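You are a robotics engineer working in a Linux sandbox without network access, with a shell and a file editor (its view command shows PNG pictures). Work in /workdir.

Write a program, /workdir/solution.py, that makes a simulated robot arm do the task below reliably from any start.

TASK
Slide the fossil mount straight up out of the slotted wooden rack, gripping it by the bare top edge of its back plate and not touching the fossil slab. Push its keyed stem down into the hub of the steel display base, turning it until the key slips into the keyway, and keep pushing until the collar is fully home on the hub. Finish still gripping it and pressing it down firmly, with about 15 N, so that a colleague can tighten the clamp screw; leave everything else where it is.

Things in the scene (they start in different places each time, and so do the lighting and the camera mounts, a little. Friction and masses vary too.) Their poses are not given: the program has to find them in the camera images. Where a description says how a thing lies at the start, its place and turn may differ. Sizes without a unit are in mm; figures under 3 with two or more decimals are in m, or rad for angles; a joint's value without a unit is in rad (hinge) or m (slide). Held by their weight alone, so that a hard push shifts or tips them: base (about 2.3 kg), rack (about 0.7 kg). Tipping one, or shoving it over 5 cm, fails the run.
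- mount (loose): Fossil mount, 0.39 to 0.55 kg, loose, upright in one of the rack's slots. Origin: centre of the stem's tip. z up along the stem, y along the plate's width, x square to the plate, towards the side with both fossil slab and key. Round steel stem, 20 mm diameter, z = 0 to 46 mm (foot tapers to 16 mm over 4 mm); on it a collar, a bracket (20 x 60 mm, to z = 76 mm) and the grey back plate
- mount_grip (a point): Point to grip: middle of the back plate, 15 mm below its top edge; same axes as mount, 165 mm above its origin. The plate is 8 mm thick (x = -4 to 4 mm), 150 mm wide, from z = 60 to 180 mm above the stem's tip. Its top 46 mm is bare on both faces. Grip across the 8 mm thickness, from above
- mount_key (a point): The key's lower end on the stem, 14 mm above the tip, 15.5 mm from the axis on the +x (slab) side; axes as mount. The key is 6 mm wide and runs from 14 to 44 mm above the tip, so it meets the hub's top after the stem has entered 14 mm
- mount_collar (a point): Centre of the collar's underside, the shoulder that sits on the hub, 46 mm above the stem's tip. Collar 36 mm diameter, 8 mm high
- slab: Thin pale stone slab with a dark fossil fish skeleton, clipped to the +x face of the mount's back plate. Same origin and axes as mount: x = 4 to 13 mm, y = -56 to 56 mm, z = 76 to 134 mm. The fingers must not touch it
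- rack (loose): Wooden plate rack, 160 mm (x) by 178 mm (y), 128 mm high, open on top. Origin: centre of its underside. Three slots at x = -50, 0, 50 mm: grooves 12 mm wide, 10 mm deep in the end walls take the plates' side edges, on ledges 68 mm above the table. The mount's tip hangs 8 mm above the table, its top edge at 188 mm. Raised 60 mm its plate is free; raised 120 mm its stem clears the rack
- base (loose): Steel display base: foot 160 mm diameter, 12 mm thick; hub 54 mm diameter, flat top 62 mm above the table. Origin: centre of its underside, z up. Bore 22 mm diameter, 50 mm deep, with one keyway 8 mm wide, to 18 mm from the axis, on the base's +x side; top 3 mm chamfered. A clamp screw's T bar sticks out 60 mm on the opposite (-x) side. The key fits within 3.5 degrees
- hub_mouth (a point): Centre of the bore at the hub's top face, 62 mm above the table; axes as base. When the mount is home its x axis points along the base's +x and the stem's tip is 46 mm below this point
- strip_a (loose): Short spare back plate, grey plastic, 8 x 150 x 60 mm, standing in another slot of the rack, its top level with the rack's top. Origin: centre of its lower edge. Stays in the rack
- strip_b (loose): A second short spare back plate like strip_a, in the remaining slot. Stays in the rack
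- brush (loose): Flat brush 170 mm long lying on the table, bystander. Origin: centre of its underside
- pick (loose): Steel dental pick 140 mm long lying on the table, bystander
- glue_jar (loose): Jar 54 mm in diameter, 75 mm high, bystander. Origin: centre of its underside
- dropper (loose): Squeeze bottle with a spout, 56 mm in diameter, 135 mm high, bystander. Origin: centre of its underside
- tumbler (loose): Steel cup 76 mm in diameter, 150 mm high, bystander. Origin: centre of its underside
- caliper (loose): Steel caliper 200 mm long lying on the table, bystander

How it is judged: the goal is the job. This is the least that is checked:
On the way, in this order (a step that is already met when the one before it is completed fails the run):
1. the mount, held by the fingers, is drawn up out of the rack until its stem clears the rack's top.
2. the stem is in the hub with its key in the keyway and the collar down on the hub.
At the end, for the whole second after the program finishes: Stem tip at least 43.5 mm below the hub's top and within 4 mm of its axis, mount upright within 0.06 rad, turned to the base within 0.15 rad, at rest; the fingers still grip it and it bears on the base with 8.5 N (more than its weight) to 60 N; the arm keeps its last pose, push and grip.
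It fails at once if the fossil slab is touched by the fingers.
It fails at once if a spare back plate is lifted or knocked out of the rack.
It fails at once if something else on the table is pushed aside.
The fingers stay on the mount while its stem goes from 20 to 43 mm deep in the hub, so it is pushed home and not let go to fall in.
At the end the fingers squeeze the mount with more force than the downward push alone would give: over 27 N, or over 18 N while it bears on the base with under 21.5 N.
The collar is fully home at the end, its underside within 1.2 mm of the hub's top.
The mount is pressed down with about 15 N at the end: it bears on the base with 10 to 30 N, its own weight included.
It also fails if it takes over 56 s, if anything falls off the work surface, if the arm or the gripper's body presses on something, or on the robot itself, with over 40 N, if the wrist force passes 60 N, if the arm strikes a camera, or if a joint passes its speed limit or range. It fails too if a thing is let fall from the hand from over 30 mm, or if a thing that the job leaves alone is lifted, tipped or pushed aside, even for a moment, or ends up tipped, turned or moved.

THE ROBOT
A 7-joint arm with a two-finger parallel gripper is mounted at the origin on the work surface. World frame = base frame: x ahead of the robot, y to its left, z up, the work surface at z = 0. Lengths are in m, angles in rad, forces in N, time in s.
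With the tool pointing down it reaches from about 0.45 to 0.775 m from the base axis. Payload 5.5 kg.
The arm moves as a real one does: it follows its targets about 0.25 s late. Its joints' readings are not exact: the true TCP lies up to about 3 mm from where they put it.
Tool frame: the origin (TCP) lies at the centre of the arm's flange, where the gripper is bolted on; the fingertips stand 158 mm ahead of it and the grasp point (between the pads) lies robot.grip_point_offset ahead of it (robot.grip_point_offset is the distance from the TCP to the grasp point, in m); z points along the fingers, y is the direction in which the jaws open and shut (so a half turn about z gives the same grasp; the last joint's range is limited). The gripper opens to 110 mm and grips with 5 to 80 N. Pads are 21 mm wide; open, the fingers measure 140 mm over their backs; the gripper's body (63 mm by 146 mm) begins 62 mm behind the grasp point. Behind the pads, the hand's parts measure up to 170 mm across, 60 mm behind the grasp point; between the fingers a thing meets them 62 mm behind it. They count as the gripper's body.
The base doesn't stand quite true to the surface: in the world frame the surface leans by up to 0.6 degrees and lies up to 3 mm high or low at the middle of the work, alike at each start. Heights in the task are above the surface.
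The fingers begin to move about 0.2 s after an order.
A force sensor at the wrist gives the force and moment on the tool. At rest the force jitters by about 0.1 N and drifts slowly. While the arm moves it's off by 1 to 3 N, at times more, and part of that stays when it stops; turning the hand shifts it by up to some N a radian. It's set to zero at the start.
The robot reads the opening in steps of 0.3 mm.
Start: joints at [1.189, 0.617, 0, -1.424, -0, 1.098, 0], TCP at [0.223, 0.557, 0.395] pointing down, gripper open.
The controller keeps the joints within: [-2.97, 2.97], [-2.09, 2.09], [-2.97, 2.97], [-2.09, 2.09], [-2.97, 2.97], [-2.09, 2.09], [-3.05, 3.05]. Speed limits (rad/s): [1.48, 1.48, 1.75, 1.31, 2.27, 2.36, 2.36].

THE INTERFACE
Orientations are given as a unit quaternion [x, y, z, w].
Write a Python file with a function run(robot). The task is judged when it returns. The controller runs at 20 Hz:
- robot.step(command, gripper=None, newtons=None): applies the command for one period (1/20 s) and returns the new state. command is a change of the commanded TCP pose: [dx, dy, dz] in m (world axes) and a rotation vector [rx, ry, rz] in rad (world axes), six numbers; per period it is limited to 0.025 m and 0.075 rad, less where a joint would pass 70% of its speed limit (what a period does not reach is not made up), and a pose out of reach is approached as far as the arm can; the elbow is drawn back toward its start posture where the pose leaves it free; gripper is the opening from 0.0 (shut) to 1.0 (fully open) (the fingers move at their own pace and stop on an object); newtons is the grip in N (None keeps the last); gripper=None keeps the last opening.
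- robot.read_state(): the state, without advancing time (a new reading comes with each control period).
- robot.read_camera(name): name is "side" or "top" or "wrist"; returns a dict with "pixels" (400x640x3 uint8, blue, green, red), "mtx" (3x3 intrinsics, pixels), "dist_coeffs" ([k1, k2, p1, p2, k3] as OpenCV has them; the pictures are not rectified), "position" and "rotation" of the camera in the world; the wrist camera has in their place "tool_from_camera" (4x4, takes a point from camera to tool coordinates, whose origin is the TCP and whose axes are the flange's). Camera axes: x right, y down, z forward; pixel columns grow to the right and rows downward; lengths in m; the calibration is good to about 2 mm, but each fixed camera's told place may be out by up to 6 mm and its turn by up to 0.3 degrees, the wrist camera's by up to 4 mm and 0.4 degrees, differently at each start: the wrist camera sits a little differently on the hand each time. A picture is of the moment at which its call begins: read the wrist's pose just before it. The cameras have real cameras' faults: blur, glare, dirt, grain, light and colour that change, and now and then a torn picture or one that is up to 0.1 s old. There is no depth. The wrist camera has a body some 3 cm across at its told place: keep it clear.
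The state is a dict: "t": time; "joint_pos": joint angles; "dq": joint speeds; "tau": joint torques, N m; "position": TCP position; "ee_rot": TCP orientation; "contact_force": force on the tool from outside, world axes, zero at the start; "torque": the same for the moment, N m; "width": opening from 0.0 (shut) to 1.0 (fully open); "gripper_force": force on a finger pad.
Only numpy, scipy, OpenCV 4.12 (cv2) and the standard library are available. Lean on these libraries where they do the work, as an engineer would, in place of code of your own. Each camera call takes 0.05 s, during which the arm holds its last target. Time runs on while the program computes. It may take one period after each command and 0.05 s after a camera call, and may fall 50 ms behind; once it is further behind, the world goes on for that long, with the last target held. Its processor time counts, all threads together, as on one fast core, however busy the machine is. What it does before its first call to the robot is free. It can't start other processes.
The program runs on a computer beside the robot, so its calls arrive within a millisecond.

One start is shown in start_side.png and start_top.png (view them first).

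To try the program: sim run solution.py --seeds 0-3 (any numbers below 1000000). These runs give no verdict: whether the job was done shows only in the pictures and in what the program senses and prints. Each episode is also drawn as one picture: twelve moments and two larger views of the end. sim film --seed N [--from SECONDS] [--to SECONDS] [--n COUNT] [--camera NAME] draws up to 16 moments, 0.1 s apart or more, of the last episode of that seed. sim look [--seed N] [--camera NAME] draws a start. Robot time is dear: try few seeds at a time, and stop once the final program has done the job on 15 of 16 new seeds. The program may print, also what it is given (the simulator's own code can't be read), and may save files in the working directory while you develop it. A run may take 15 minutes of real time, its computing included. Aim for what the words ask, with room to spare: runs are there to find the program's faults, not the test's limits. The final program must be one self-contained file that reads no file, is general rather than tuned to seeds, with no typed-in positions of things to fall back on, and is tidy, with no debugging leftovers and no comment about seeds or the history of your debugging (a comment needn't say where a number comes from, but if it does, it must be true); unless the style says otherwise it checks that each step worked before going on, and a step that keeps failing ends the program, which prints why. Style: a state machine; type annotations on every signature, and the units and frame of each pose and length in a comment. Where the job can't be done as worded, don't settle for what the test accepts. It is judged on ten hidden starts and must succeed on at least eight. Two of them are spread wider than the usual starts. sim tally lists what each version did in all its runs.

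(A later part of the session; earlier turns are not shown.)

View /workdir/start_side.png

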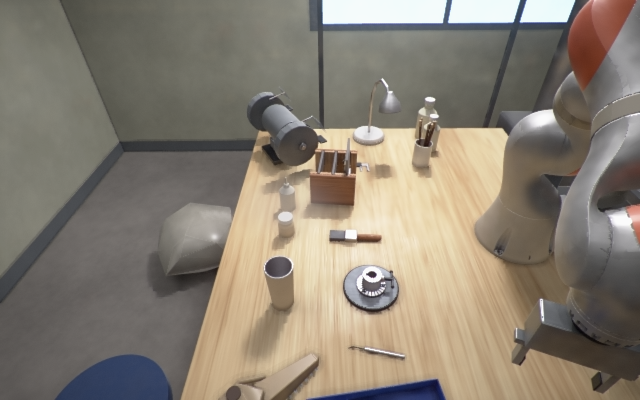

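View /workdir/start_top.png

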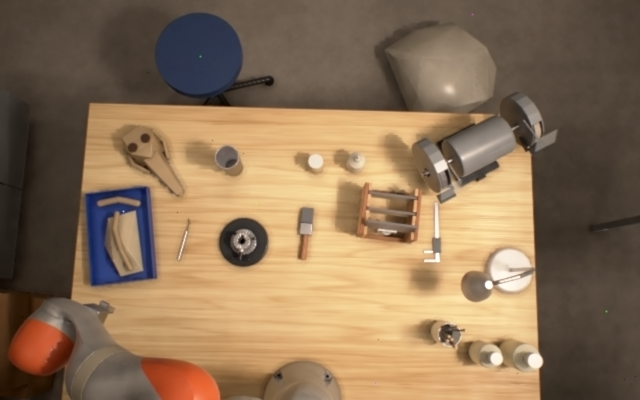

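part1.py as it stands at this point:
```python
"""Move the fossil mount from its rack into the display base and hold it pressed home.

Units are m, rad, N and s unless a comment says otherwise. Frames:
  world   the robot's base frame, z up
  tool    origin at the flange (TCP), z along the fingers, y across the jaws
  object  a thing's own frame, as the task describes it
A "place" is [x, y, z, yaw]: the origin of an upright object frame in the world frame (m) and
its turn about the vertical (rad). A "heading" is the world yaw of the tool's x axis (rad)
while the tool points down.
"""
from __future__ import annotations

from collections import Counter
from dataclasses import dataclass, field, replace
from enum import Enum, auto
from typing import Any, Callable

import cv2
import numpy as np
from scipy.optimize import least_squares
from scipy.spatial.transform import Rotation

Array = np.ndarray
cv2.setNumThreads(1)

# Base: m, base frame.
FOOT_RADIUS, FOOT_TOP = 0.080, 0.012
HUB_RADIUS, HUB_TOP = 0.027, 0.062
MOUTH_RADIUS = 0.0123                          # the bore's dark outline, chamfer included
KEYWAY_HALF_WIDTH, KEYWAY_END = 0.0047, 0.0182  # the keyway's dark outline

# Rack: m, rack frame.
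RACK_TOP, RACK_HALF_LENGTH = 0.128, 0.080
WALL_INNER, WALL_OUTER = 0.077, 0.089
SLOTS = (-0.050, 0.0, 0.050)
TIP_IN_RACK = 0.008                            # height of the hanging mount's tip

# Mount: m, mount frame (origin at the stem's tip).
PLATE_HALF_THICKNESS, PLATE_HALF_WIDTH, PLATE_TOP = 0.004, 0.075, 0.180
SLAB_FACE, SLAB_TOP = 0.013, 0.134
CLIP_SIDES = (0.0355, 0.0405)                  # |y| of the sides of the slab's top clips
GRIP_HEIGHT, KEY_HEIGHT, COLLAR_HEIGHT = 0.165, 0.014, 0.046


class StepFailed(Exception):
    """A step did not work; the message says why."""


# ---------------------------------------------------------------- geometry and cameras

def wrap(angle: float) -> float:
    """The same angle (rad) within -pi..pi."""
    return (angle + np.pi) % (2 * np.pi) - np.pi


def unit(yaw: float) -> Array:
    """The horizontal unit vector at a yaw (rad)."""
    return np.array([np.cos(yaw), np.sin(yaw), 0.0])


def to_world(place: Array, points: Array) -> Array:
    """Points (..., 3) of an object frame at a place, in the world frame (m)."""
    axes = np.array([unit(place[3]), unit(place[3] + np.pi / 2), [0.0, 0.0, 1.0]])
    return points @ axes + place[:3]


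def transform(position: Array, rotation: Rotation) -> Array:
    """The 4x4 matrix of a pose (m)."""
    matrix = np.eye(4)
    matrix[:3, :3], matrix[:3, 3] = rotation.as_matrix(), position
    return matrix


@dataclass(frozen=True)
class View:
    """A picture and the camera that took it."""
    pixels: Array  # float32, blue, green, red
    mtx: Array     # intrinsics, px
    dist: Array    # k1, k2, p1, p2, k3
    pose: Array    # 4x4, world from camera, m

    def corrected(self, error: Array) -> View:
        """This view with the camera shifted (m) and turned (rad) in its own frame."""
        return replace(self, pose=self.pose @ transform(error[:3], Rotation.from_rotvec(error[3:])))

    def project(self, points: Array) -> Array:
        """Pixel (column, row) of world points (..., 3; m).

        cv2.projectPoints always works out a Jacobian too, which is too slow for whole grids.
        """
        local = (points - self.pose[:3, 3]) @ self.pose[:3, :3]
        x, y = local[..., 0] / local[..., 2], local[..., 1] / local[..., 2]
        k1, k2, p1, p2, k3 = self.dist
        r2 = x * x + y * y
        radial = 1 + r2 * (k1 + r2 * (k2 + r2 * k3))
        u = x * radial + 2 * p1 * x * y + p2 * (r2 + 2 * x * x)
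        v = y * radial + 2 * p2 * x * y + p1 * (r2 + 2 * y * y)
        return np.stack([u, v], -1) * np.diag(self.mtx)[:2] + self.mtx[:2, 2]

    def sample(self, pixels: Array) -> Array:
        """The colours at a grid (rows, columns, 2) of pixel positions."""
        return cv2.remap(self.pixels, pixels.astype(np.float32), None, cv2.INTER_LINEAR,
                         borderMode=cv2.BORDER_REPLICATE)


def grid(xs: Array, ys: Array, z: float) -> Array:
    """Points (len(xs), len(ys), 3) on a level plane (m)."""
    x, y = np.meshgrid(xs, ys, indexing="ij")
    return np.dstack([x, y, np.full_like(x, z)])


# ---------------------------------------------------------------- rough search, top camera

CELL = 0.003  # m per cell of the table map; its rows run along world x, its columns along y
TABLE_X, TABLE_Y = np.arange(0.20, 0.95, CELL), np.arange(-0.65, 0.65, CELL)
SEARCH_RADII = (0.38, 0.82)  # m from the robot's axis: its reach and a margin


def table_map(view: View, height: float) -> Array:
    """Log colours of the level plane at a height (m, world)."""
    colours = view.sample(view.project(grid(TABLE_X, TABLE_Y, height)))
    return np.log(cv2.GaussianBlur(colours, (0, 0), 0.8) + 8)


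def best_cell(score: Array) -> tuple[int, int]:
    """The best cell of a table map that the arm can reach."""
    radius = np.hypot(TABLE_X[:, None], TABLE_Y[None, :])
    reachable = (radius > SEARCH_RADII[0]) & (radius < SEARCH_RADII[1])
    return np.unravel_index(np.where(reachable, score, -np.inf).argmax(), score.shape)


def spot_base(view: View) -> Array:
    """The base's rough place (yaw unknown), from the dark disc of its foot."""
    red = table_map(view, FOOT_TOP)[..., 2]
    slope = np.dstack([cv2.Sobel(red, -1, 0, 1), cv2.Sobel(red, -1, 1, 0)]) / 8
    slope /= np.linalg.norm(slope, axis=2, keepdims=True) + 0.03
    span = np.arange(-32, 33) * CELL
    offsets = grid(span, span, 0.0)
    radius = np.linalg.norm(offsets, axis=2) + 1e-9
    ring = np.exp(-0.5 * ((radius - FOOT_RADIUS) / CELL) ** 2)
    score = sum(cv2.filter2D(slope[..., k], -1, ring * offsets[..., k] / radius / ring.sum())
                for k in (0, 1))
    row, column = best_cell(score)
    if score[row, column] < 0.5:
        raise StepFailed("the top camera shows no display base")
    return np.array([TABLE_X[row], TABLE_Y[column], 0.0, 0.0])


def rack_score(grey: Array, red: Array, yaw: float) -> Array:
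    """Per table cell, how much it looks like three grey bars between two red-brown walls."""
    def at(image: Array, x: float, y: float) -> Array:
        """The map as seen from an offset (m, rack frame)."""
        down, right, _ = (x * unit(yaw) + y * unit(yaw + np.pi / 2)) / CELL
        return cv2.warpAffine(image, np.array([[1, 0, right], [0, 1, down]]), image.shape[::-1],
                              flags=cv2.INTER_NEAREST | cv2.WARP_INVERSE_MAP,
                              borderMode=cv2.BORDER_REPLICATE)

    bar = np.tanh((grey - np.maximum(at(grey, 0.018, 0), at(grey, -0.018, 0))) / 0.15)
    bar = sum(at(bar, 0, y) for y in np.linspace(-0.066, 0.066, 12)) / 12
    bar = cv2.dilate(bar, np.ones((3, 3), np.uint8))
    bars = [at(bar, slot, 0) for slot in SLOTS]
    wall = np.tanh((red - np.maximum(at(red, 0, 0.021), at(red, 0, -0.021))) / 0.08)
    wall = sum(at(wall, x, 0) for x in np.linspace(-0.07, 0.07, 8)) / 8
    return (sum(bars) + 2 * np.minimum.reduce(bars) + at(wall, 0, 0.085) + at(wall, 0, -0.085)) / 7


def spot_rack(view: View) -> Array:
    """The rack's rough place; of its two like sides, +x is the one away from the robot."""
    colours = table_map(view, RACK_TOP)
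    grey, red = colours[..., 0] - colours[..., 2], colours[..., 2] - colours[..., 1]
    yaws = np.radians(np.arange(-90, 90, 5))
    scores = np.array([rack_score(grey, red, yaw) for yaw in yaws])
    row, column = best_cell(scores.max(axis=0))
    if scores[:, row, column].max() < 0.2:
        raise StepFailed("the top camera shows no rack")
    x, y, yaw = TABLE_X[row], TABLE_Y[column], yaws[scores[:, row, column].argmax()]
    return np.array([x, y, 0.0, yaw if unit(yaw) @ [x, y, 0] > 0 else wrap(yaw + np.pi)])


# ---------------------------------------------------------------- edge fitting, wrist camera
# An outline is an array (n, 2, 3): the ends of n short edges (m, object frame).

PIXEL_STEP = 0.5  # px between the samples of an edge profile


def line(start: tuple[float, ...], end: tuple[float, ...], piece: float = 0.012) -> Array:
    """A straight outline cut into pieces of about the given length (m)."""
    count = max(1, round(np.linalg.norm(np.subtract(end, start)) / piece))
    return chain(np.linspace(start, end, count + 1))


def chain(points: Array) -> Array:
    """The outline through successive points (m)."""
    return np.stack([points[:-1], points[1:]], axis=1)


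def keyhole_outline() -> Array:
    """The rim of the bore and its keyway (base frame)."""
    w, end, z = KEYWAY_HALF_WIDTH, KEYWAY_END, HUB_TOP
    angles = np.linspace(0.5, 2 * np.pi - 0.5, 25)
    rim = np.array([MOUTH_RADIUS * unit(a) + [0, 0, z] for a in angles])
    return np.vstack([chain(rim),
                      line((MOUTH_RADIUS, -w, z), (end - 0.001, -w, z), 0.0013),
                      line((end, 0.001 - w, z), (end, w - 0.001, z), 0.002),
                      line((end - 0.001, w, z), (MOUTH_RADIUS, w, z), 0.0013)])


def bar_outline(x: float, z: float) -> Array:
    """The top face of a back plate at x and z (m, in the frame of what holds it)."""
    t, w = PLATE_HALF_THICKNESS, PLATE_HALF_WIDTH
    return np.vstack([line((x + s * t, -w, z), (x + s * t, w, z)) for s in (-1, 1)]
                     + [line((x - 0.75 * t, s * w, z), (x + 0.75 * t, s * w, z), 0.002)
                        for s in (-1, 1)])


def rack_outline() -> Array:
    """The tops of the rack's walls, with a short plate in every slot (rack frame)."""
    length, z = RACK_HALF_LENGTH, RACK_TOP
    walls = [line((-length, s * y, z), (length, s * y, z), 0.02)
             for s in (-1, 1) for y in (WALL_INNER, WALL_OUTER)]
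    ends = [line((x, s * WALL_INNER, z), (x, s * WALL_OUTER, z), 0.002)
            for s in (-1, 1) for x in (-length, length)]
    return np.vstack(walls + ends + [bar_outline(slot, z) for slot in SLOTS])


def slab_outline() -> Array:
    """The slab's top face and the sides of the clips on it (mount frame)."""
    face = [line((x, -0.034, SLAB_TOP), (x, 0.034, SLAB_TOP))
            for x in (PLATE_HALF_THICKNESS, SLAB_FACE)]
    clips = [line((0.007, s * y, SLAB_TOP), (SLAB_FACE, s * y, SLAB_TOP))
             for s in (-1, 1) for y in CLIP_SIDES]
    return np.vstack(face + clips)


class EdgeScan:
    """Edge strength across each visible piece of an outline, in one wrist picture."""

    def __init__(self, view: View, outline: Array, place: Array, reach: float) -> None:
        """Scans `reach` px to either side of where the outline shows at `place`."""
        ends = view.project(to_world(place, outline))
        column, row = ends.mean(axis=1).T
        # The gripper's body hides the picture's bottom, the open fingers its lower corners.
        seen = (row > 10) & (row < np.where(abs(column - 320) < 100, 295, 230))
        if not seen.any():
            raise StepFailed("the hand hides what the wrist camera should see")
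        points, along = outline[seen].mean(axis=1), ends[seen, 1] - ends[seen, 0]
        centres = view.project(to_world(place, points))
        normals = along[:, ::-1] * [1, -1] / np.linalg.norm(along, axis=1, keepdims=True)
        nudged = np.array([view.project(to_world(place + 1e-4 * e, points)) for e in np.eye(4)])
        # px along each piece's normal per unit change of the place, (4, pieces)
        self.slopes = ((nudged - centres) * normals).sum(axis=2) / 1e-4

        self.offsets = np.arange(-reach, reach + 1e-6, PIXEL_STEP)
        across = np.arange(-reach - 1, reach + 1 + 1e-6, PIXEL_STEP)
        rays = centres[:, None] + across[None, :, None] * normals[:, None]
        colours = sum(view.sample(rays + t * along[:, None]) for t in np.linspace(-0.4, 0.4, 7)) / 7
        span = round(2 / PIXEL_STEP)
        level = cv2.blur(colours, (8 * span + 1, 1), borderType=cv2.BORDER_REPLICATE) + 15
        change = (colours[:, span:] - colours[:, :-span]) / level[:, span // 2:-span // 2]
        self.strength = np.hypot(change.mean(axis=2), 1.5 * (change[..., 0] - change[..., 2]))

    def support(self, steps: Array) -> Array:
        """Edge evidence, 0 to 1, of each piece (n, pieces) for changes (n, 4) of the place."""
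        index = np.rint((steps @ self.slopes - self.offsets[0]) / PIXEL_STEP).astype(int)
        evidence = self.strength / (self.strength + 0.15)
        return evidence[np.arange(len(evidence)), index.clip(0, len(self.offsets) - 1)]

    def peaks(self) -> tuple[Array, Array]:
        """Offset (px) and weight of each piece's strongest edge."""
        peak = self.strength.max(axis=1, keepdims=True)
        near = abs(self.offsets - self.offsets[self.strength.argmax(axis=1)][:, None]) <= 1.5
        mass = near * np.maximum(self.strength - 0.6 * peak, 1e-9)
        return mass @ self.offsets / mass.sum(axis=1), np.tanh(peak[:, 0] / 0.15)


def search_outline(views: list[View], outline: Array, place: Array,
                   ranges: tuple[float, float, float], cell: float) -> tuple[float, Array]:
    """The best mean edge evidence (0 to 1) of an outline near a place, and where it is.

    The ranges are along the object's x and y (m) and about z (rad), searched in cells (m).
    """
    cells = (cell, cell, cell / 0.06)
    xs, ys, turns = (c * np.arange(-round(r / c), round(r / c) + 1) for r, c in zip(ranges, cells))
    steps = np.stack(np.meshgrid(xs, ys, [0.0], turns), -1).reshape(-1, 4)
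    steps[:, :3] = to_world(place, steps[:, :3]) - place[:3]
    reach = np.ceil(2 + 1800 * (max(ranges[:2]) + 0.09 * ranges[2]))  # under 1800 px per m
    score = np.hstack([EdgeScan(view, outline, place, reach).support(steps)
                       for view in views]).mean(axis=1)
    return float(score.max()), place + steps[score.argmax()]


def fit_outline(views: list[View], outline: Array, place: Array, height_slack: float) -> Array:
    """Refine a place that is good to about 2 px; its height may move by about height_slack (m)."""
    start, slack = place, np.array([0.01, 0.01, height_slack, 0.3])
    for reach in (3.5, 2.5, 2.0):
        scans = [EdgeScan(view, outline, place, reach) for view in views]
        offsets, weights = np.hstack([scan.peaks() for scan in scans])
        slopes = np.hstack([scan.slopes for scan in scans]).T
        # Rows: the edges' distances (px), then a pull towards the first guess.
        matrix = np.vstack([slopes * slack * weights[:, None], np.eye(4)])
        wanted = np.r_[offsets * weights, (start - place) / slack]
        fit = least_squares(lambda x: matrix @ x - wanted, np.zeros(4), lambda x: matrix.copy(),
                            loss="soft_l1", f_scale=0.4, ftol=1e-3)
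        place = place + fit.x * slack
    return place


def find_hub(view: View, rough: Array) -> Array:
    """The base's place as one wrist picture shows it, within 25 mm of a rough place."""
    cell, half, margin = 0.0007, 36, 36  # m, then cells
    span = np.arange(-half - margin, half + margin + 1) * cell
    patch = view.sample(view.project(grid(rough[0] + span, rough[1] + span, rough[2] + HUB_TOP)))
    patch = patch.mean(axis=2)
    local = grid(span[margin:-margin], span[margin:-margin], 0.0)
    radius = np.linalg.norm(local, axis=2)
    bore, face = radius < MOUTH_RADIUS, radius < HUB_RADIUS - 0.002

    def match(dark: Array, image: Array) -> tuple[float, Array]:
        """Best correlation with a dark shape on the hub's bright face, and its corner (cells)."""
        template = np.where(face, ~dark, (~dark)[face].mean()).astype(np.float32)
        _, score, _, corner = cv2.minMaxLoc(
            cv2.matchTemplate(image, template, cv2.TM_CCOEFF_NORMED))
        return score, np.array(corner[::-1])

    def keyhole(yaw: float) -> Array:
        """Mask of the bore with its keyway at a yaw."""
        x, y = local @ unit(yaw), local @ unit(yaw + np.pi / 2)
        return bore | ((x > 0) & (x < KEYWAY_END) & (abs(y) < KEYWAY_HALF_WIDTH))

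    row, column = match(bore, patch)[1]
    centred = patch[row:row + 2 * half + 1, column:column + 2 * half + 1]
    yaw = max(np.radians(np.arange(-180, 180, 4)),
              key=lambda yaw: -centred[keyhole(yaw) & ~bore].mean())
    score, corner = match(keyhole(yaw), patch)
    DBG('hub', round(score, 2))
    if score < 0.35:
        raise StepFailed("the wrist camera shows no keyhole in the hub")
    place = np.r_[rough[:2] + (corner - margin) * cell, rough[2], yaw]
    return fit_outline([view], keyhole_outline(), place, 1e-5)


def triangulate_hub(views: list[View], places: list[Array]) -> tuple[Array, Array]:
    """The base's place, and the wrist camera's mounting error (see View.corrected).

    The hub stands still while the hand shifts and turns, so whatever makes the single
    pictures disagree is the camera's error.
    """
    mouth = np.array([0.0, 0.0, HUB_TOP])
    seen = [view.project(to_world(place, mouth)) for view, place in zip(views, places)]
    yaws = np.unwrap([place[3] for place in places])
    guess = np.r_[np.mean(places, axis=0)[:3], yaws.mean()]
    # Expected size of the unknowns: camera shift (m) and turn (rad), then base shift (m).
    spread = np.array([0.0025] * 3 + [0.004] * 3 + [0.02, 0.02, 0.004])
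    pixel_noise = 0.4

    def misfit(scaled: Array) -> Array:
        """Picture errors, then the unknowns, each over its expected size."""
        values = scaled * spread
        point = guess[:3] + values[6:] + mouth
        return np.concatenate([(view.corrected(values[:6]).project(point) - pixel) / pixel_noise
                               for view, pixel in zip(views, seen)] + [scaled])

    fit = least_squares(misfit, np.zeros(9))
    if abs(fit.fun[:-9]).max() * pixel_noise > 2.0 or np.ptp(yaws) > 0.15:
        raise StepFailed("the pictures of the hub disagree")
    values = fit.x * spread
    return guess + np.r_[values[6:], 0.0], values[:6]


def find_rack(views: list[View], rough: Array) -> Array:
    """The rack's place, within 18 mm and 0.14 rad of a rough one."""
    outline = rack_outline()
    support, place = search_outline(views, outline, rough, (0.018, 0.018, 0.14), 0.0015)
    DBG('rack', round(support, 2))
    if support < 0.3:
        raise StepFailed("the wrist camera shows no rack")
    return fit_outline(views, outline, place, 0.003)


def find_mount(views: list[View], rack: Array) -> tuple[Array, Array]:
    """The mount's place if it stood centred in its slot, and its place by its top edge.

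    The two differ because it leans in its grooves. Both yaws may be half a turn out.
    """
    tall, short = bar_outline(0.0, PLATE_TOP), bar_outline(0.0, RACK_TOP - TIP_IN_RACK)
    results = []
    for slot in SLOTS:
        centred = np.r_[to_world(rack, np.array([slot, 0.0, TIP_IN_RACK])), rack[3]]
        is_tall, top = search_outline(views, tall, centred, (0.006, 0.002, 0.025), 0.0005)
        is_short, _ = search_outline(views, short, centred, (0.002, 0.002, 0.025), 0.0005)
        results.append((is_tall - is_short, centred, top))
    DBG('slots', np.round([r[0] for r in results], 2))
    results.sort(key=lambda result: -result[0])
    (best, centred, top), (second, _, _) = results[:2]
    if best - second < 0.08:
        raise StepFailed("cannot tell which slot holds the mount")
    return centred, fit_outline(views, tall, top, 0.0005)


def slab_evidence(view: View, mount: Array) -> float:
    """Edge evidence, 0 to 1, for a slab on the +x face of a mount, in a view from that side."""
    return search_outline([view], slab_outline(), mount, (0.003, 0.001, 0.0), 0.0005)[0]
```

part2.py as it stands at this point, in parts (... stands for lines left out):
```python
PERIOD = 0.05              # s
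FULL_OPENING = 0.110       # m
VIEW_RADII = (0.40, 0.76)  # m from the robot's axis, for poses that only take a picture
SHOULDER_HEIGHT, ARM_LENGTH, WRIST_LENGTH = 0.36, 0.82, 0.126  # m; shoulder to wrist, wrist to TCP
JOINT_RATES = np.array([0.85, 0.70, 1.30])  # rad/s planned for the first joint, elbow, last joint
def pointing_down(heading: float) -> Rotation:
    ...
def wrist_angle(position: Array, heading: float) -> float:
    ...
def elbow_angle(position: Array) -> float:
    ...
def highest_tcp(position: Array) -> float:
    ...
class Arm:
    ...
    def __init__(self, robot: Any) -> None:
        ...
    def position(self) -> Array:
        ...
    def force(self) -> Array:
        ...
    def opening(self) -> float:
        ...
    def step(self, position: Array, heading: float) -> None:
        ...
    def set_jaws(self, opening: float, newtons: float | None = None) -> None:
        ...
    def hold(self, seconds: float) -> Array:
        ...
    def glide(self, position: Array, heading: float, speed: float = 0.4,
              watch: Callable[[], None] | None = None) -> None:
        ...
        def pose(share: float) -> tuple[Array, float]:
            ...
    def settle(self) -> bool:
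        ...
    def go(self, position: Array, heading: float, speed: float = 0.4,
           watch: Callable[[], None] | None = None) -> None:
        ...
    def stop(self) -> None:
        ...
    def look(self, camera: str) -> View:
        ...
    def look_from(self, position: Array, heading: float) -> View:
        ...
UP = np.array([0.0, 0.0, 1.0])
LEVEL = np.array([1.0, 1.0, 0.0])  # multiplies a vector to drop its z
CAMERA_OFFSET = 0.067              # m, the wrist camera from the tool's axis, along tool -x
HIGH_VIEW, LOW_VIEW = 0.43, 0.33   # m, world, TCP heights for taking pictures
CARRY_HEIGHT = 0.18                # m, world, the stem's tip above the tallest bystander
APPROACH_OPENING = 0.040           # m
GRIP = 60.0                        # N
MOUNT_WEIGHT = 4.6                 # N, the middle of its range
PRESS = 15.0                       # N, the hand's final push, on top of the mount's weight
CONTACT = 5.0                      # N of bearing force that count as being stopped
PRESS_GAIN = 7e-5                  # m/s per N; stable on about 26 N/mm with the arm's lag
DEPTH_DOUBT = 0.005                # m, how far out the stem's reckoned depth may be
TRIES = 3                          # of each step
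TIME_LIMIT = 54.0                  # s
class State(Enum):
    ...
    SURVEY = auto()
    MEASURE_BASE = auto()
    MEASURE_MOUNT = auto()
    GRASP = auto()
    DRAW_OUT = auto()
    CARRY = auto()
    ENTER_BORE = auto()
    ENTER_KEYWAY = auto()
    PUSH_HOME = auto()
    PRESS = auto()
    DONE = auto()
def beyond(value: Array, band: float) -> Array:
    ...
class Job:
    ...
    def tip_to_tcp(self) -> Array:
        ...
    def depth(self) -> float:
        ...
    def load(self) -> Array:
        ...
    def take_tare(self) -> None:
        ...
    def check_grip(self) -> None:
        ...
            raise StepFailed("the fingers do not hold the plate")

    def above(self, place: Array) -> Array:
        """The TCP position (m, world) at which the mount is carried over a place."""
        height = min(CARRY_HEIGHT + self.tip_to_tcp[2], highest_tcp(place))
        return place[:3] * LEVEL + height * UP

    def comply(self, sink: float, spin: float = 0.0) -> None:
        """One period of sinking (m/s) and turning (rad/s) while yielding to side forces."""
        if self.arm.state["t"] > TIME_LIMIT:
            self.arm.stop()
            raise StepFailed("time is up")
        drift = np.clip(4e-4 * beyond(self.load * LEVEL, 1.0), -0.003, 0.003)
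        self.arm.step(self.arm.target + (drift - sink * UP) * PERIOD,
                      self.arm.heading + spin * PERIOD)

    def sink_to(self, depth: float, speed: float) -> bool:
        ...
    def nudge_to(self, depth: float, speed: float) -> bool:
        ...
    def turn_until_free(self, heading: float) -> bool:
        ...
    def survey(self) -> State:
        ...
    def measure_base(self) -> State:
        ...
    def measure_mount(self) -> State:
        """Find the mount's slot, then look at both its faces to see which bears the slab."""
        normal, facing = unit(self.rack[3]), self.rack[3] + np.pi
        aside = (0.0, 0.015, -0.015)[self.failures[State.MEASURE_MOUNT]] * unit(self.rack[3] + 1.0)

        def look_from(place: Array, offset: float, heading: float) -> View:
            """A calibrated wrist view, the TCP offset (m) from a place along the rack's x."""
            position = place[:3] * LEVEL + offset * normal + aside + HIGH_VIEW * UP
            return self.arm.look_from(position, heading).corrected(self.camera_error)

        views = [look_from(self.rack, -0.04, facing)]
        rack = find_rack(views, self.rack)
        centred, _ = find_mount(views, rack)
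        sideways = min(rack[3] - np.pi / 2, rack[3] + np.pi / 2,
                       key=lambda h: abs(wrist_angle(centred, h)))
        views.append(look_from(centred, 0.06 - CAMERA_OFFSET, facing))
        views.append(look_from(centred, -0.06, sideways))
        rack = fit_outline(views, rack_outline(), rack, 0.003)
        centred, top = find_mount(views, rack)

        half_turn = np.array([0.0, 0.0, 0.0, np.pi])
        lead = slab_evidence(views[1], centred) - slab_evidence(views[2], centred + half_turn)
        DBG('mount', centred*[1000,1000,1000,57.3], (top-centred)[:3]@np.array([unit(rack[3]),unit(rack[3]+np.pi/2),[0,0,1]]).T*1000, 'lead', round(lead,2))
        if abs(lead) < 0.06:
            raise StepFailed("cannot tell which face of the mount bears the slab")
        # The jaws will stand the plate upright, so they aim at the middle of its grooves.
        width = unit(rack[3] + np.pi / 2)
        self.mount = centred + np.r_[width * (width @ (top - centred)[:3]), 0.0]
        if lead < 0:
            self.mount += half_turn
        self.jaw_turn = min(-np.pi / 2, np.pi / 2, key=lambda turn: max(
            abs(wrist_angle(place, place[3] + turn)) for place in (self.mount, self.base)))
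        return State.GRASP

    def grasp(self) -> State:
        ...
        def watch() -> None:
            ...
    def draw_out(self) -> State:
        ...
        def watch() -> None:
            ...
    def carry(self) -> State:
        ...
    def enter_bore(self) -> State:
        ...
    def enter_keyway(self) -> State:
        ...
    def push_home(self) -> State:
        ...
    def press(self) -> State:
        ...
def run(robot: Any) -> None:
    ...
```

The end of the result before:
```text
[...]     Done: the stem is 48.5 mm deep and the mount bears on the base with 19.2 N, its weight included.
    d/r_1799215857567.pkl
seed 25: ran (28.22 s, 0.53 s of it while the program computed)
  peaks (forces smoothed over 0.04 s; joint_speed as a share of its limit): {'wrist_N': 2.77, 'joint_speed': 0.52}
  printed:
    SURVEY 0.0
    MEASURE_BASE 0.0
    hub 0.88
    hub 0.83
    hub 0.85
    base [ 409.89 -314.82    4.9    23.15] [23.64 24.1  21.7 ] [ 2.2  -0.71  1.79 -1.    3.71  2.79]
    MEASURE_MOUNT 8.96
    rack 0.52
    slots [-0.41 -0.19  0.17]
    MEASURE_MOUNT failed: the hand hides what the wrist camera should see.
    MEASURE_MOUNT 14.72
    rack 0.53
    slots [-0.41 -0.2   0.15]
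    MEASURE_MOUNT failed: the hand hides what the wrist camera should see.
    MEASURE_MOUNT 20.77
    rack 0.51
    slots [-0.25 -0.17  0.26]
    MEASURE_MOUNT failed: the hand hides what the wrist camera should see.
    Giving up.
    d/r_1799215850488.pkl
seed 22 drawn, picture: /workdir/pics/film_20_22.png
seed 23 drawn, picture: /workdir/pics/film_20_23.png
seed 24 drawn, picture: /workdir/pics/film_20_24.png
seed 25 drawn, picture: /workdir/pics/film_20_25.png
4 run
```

```bash
cd /workdir; python3 - <<'E'
s=open('part1.py').read()
s=s.replace('''        if not seen.any():
            raise StepFailed("the hand hides what the wrist camera should see")
        points, along = outline[seen].mean(axis=1), ends[seen, 1] - ends[seen, 0]
''','''        points, along = outline.mean(axis=1), ends[:, 1] - ends[:, 0]
''')
s=s.replace('''        seen = (row > 10) & (row < np.where(abs(column - 320) < 100, 295, 230))
''','''        seen = (row > 10) & (row < np.where(abs(column - 320) < 100, 295, 230))
''')
s=s.replace('self.slopes = ((nudged - centres) * normals).sum(axis=2) / 1e-4','self.slopes = ((nudged - centres) * normals).sum(axis=2)[:, seen] / 1e-4')
s=s.replace('''        change = (colours[:, span:] - colours[:, :-span]) / level[:, span // 2:-span // 2]
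''','''        change = ((colours[:, span:] - colours[:, :-span]) / level[:, span // 2:-span // 2])[seen]
''')
s=s.replace('''    score = np.hstack([EdgeScan(view, outline, place, reach).support(steps)
                       for view in views]).mean(axis=1)
''','''    support = np.hstack([EdgeScan(view, outline, place, reach).support(steps) for view in views])
    score = support.sum(axis=1) / max(support.shape[1], 1)
''')
open('part1.py','w').write(s)
E
cat > t3.py <<'E'
import pickle,glob,time
exec(open('part1.py').read())
def DBG(*a): pass
np.set_printoptions(precision=2,suppress=True,linewidth=150)
for f in sorted(glob.glob('d/r_*.pkl')):
    L,V=pickle.load(open(f,'rb'));V=[View(p.astype('f4'),*r) for p,*r in V]
    b=spot_base(V[0]);r=spot_rack(V[0]);P=[find_hub(v,b) for v in V[1:4]];B,e=triangulate_hub(V[1:4],P)
    W=[v.corrected(e) for v in V[4:7]]
    rk=find_rack(W[:1],r);r0=rk[2];rk=fit_outline(W,rack_outline(),rk,.003);C,T=find_mount(W,rk)
    T2=fit_outline(W,bar_outline(0,PLATE_TOP),T,.004)
    ax=np.array([unit(rk[3]),unit(rk[3]+np.pi/2),[0,0,1]]).T*1000
    held=L[L[:,15]>50]
    truth=(held[0,7]-held[-1,7])*1000 if len(held) else np.nan # = mount z - (hub z+16)
    hs=[fit_outline([v.corrected(e)],keyhole_outline(),B,.01)[2]*1000 for v in V[1:4]]
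    print(B[:3]*1000,np.array(hs),rk[:3]*1000,round(r0*1000,1),(T-C)[:3]@ax,(T2-C)[:3]@ax,'rack-base z: true %.1f est %.1f top %.1f'%(truth+8,(rk-B)[2]*1000,(T2-B)[2]*1000-8),
      'slab %.2f %.2f'%(slab_evidence(W[1],C),slab_evidence(W[2],C+[0,0,0,np.pi])))
E
python3 t3.py
```

```text
[ 459.55 -108.53    2.54] [-0.92  0.72 -1.08] [650.97 134.13   0.86] 0.5 [3.68 0.16 0.43] [3.7  0.16 0.6 ] rack-base z: true -0.6 est -1.7 top -1.1 slab 0.68 0.48
[505.69 198.99   2.11] [-5.36 -0.14 -2.3 ] [ 501.38 -335.91    4.24] 3.8 [ 3.64  0.18 -0.01] [ 3.65  0.19 -0.02] rack-base z: true 3.6 est 2.1 top 2.1 slab 0.63 0.27
[ 568.13 -195.9     4.73] [0.57 0.9  2.45] [636.91 165.62   1.9 ] 1.2 [4.08 0.09 1.27] [4.08 0.07 1.5 ] rack-base z: true nan est -2.8 top -1.3 slab 0.63 0.35
[ 409.89 -314.82    4.9 ] [-3.14 -1.96 -2.6 ] [490.65  73.38  -0.8 ] -1.4 [ 3.83 -0.11  1.15] [ 3.86 -0.18  1.53] rack-base z: true nan est -5.7 top -4.2 slab 0.65 0.41
[486.03 207.45   1.94] [-2.2  -2.7  -4.48] [ 672.41 -113.96    0.7 ] 0.2 [4.03 1.41 1.56] [4.05 1.44 1.79] rack-base z: true 2.9 est -1.2 top 0.6 slab 0.65 0.30
[453.43 230.14   0.64] [-20.45  -9.33  -9.  ] [498.49 -82.78   0.02] -0.4 [3.98 0.96 0.83] [4.   1.03 1.04] rack-base z: true 1.9 est -0.6 top 0.4 slab 0.62 0.35
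```

```bash
cd /workdir; cat > t4.py <<'E'
import pickle,glob,time,sys
exec(open('part1.py').read())
def DBG(*a): pass
rows=[]
for f in sorted(glob.glob('d/r_*.pkl'))[int(sys.argv[1]):int(sys.argv[2])]:
    L,V=pickle.load(open(f,'rb'));V=[View(p.astype('f4'),*r) for p,*r in V]
    b=spot_base(V[0]);r=spot_rack(V[0]);P=[find_hub(v,b) for v in V[1:4]];B,e=triangulate_hub(V[1:4],P)
    W=[v.corrected(e) for v in V[4:7]]
    rk=find_rack(W[:1],r);rk=fit_outline(W,rack_outline(),rk,.003);C,T=find_mount(W,rk)
    row=[]
    for v,p in((W[1],C),(W[2],C+[0,0,0,np.pi])):
        xs=np.arange(.04,-.025,-.00025);ys=np.arange(.09,-.09,-.00025)
        sc,q=search_outline([v],slab_outline(),p,(.003,.001,0),.0005)
        im=v.sample(v.project(to_world(q,grid(xs,ys,SLAB_TOP)))).astype('u1').copy()
        for ed in slab_outline():
            for pt in ed: cv2.circle(im,(int((ys[0]-pt[1])/.00025),int((xs[0]-pt[0])/.00025)),1,(0,0,255))
        cv2.putText(im,'%.2f %.1f'%(sc,1000*(q-p)[:3]@unit(p[3])),(10,30),0,1,(0,0,255),2);row.append(im)
    rows.append(np.hstack(row))
cv2.imwrite('m.png',np.vstack(rows))
E
python3 t4.py 0 6
```

View /workdir/m.png

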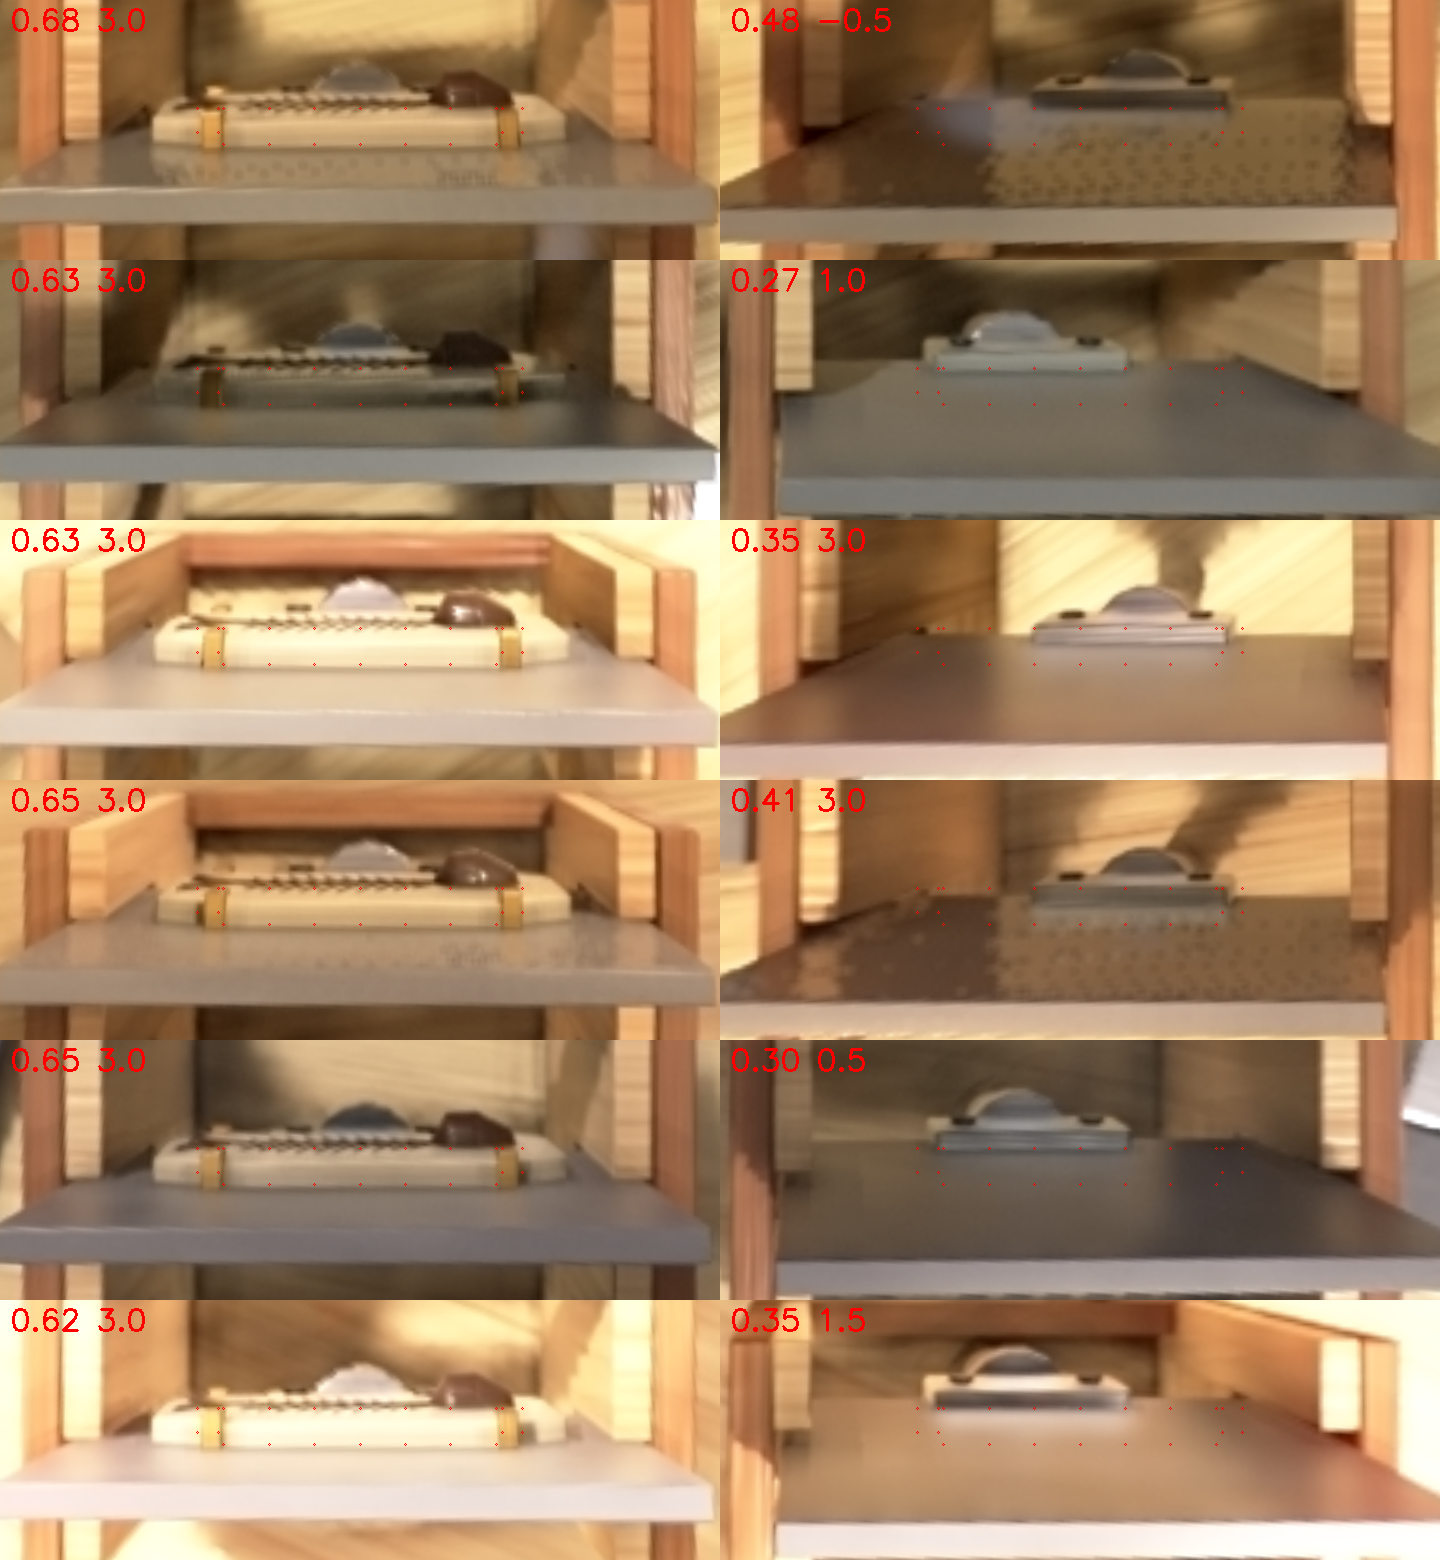

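```bash
cd /workdir; python3 - <<'E'
s=open('part1.py').read()
i=s.index('def slab_outline');j=s.index('class EdgeScan')
s=s[:i]+'''def slab_outline() -> Array:
    """Where the slab's top meets the plate, and the sides of the clips on it (mount frame)."""
    joint = line((PLATE_HALF_THICKNESS, -0.034, SLAB_TOP), (PLATE_HALF_THICKNESS, 0.034, SLAB_TOP))
    clips = [line((0.005, s * y, SLAB_TOP), (0.011, s * y, SLAB_TOP), 0.003)
             for s in (-1, 1) for y in CLIP_SIDES]
    return np.vstack([joint] + clips)


'''+s[j:]
s=s.replace('SLAB_FACE, SLAB_TOP = 0.013, 0.134','SLAB_TOP = 0.134').replace('(0.003, 0.001, 0.0), 0.0005','(0.0035, 0.002, 0.0), 0.0005')
s=s.replace('fit_outline(views, tall, top, 0.0005)','fit_outline(views, tall, top, 0.002)')
open('part1.py','w').write(s)
s=open('part2.py').read()
s=s.replace('''        sideways = min(rack[3] - np.pi / 2, rack[3] + np.pi / 2,
                       key=lambda h: abs(wrist_angle(centred, h)))
''','')
s=s.replace('look_from(centred, -0.06, sideways)','look_from(centred, -0.06, centred[3] + self.best_jaw_turn(centred))')
s=s.replace('''        self.mount = centred + np.r_[width * (width @ (top - centred)[:3]), 0.0]
''','''        self.mount = top.copy()
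        self.mount[:3] += normal * (normal @ (centred - top)[:3])
        self.mount[3] = centred[3]
''').replace("        width = unit(rack[3] + np.pi / 2)\n","        normal = unit(rack[3])\n")
s=s.replace('''        self.mount = top.copy()
        self.mount[:3] += normal * (normal @ (centred - top)[:3])
        self.mount[3] = centred[3]
        if lead < 0:
            self.mount += half_turn
''','''        self.mount = np.r_[top[:3] + normal * (normal @ (centred - top)[:3]), centred[3]]
        if lead < 0:
            self.mount += half_turn
''')
s=s.replace('''        self.jaw_turn = min(-np.pi / 2, np.pi / 2, key=lambda turn: max(
            abs(wrist_angle(place, place[3] + turn)) for place in (self.mount, self.base)))
''','''        self.jaw_turn = self.best_jaw_turn(self.mount)
''')
s=s.replace('''    def comply(self''','''    def best_jaw_turn(self, mount: Array) -> float:
        """Of the two grasps of a mount at a place, the one that asks less of the wrist (rad)."""
        return min(-np.pi / 2, np.pi / 2, key=lambda turn: max(
            abs(wrist_angle(place, place[3] + turn)) for place in (mount, self.base)))

    def comply(self''')
open('part2.py','w').write(s)
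E
python3 t3.py | sed 's/.*slab/slab/'; python3 t1.py | grep -E "slab|slots"
cat part1.py part2.py dbg.py > dev.py; sim run dev.py --seeds 23,25,26,27 | grep -vE "hub 0|drawn"
```

```text
slab 0.63 0.40
slab 0.64 0.12
slab 0.60 0.23
slab 0.58 0.33
slab 0.58 0.20
slab 0.55 0.24
   slots [-0.39  0.35 -0.3 ]
   slots [-0.11  0.34 -0.37]
  slab+ [0.68 0.64] - 0.18872466683387756 0.49130017199999987 0.1226578330000001
   slots [-0.42  0.36 -0.22]
   slots [-0.27  0.28 -0.35]
  slab+ [0.57 0.64] - 0.11089998483657837 0.5261956749999999 0.11588024399999997
   slots [-0.32  0.26 -0.24]
   slots [-0.19  0.28 -0.33]
  slab+ [0.69 0.73] - 0.24680551886558533 0.44989447500000024 0.10780556099999927
   slots [-0.36 -0.34  0.33]
   slots [-0.17 -0.26  0.34]
  slab+ [0.64 0.63] - 0.050440363585948944 0.5042226099999993 0.10688072100000046
   slots [ 0.27 -0.33 -0.22]
   slots [ 0.24 -0.28 -0.32]
  slab+ [0.27 0.2 ] - 0.395381361246109 0.6318917559999999 0.10698990299999966
   slots [-0.3   0.26 -0.18]
   slots [-0.22  0.27 -0.27]
  slab+ [0.6  0.64] - 0.2751101851463318 0.5212750130000003 0.10739432599999965
seed 23: ran (40.62 s, 0.22 s of it while the program computed)
  peaks (forces smoothed over 0.04 s; joint_speed as a share of its limit): {'wrist_N': 14.78, 'joint_speed': 0.53}
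  printed:
    SURVEY 0.0
    MEASURE_BASE 0.0
    base [ 568.13 -195.9     4.73  -22.66] [-23.21 -22.2  -22.56] [-0.29 -1.15  1.61 -0.77 -0.48 -0.36]
    MEASURE_MOUNT 7.97
    rack 0.55
    slots [-0.47 -0.29  0.13]
    slots [-0.36 -0.39  0.21]
    mount [678.71 138.2    9.89 -33.26] [4.09 0.08 1.45] lead 0.37
    GRASP 14.27
    grip [ 0.36 -0.24  0.05] 0.007748778280542986 59.99489665031433
    DRAW_OUT 18.42
    miss [-0.01 -0.   -0.44] 0.00048265605324207664
    weight 5.38 [0. 0.]
    CARRY 23.17
    ENTER_BORE 26.72
    ENTER_KEYWAY 30.22
    PUSH_HOME 32.62
    blocked 36.17 45.7 [-0.53  0.26  5.46]
    PRESS 36.47
    [-1.03  1.25 18.96] [ 0.25  0.37 -0.02] [-0.37  0.17] 0.0
    Done: the stem is 45.9 mm deep and the mount bears on the base with 19.0 N, its weight included.
    d/r_1799216003921.pkl
seed 25: ran (40.03 s, 0.13 s of it while the program computed)
  peaks (forces smoothed over 0.04 s; joint_speed as a share of its limit): {'wrist_N': 15.33, 'joint_speed': 0.51}
  printed:
    SURVEY 0.0
    MEASURE_BASE 0.0
    base [ 409.88 -314.83    4.89   23.17] [23.62 24.16 21.72] [ 2.18 -0.71  1.79 -0.99  3.76  2.87]
    MEASURE_MOUNT 8.63
    rack 0.52
    slots [-0.41 -0.19  0.18]
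    slots [-0.3  -0.28  0.17]
    mount [540.14  66.47   6.97  -8.34] [3.98 0.49 1.87] lead 0.31
    GRASP 14.33
    grip [-0.08  0.02  0.3 ] 0.007748778280542986 59.99389886856079
    DRAW_OUT 18.48
    weight 4.15 [ 0. -0.]
    CARRY 22.63
    ENTER_BORE 26.23
    ENTER_KEYWAY 29.68
    PUSH_HOME 32.08
    blocked 36.53 48.1 [-0.7   1.16  8.28]
    PRESS 36.83
    [-1.33  1.01 18.69] [ 0.21  0.39 -0.  ] [-0.14  0.3 ] 0.0
    Done: the stem is 48.2 mm deep and the mount bears on the base with 18.7 N, its weight included.
    d/r_1799216014095.pkl
seed 26: ran (40.12 s, 0.32 s of it while the program computed)
  peaks (forces smoothed over 0.04 s; joint_speed as a share of its limit): {'wrist_N': 14.96, 'joint_speed': 0.51}
  printed:
    SURVEY 0.0
    MEASURE_BASE 0.0
    base [ 655.4  -138.81    3.53  -26.4 ] [-26.53 -26.4  -26.28] [ 1.23 -2.39  0.79  0.88  0.67 -0.13]
    MEASURE_MOUNT 7.92
    rack 0.48
    slots [ 0.32 -0.22 -0.19]
    slots [ 0.28 -0.25 -0.32]
    mount [574.54 216.56   7.65  -3.94] [3.44 0.31 0.35] lead 0.26
    GRASP 13.42
    grip [0.09 0.41 0.41] 0.007748778280542986 59.996280670166016
    DRAW_OUT 17.57
    weight 4.3 [0. 0.]
    CARRY 21.77
    ENTER_BORE 25.22
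    ENTER_KEYWAY 28.62
    PUSH_HOME 31.02
    blocked 35.07 46.9 [-0.41  0.38  5.25]
    PRESS 35.37
    [-1.13  1.   19.31] [0.23 0.21 0.  ] [-0.45  0.05] 0.0
    Done: the stem is 47.1 mm deep and the mount bears on the base with 19.3 N, its weight included.
    d/r_1799216019619.pkl
seed 27: ran (39.86 s, 0.41 s of it while the program computed)
  peaks (forces smoothed over 0.04 s; joint_speed as a share of its limit): {'wrist_N': 13.71, 'joint_speed': 0.51}
  printed:
    SURVEY 0.0
    MEASURE_BASE 0.0
    base [670.57  55.03   2.33 -24.05] [-24.75 -23.91 -23.48] [-2.05  1.06  1.22 -1.83 -1.92 -0.7 ]
    MEASURE_MOUNT 7.71
    rack 0.47
    slots [ 0.17 -0.31 -0.23]
    slots [ 0.29 -0.38 -0.37]
    mount [ 476.41 -258.32    8.87  -10.56] [1.08 0.27 0.72] lead 0.38
    GRASP 13.01
    grip [-0.99 -0.15  0.5 ] 0.007748778280542986 59.99997675418854
    DRAW_OUT 17.16
    weight 5.06 [-0.  0.]
    CARRY 21.31
    ENTER_BORE 24.76
    ENTER_KEYWAY 28.16
    PUSH_HOME 30.56
    blocked 34.96 47.8 [-1.59 -0.38  7.14]
    PRESS 35.26
    [-1.07 -0.23 19.19] [-0.07  0.16 -0.  ] [-0.62 -0.01] 0.0
    Done: the stem is 47.9 mm deep and the mount bears on the base with 19.2 N, its weight included.
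    d/r_1799216014905.pkl
4 run
```

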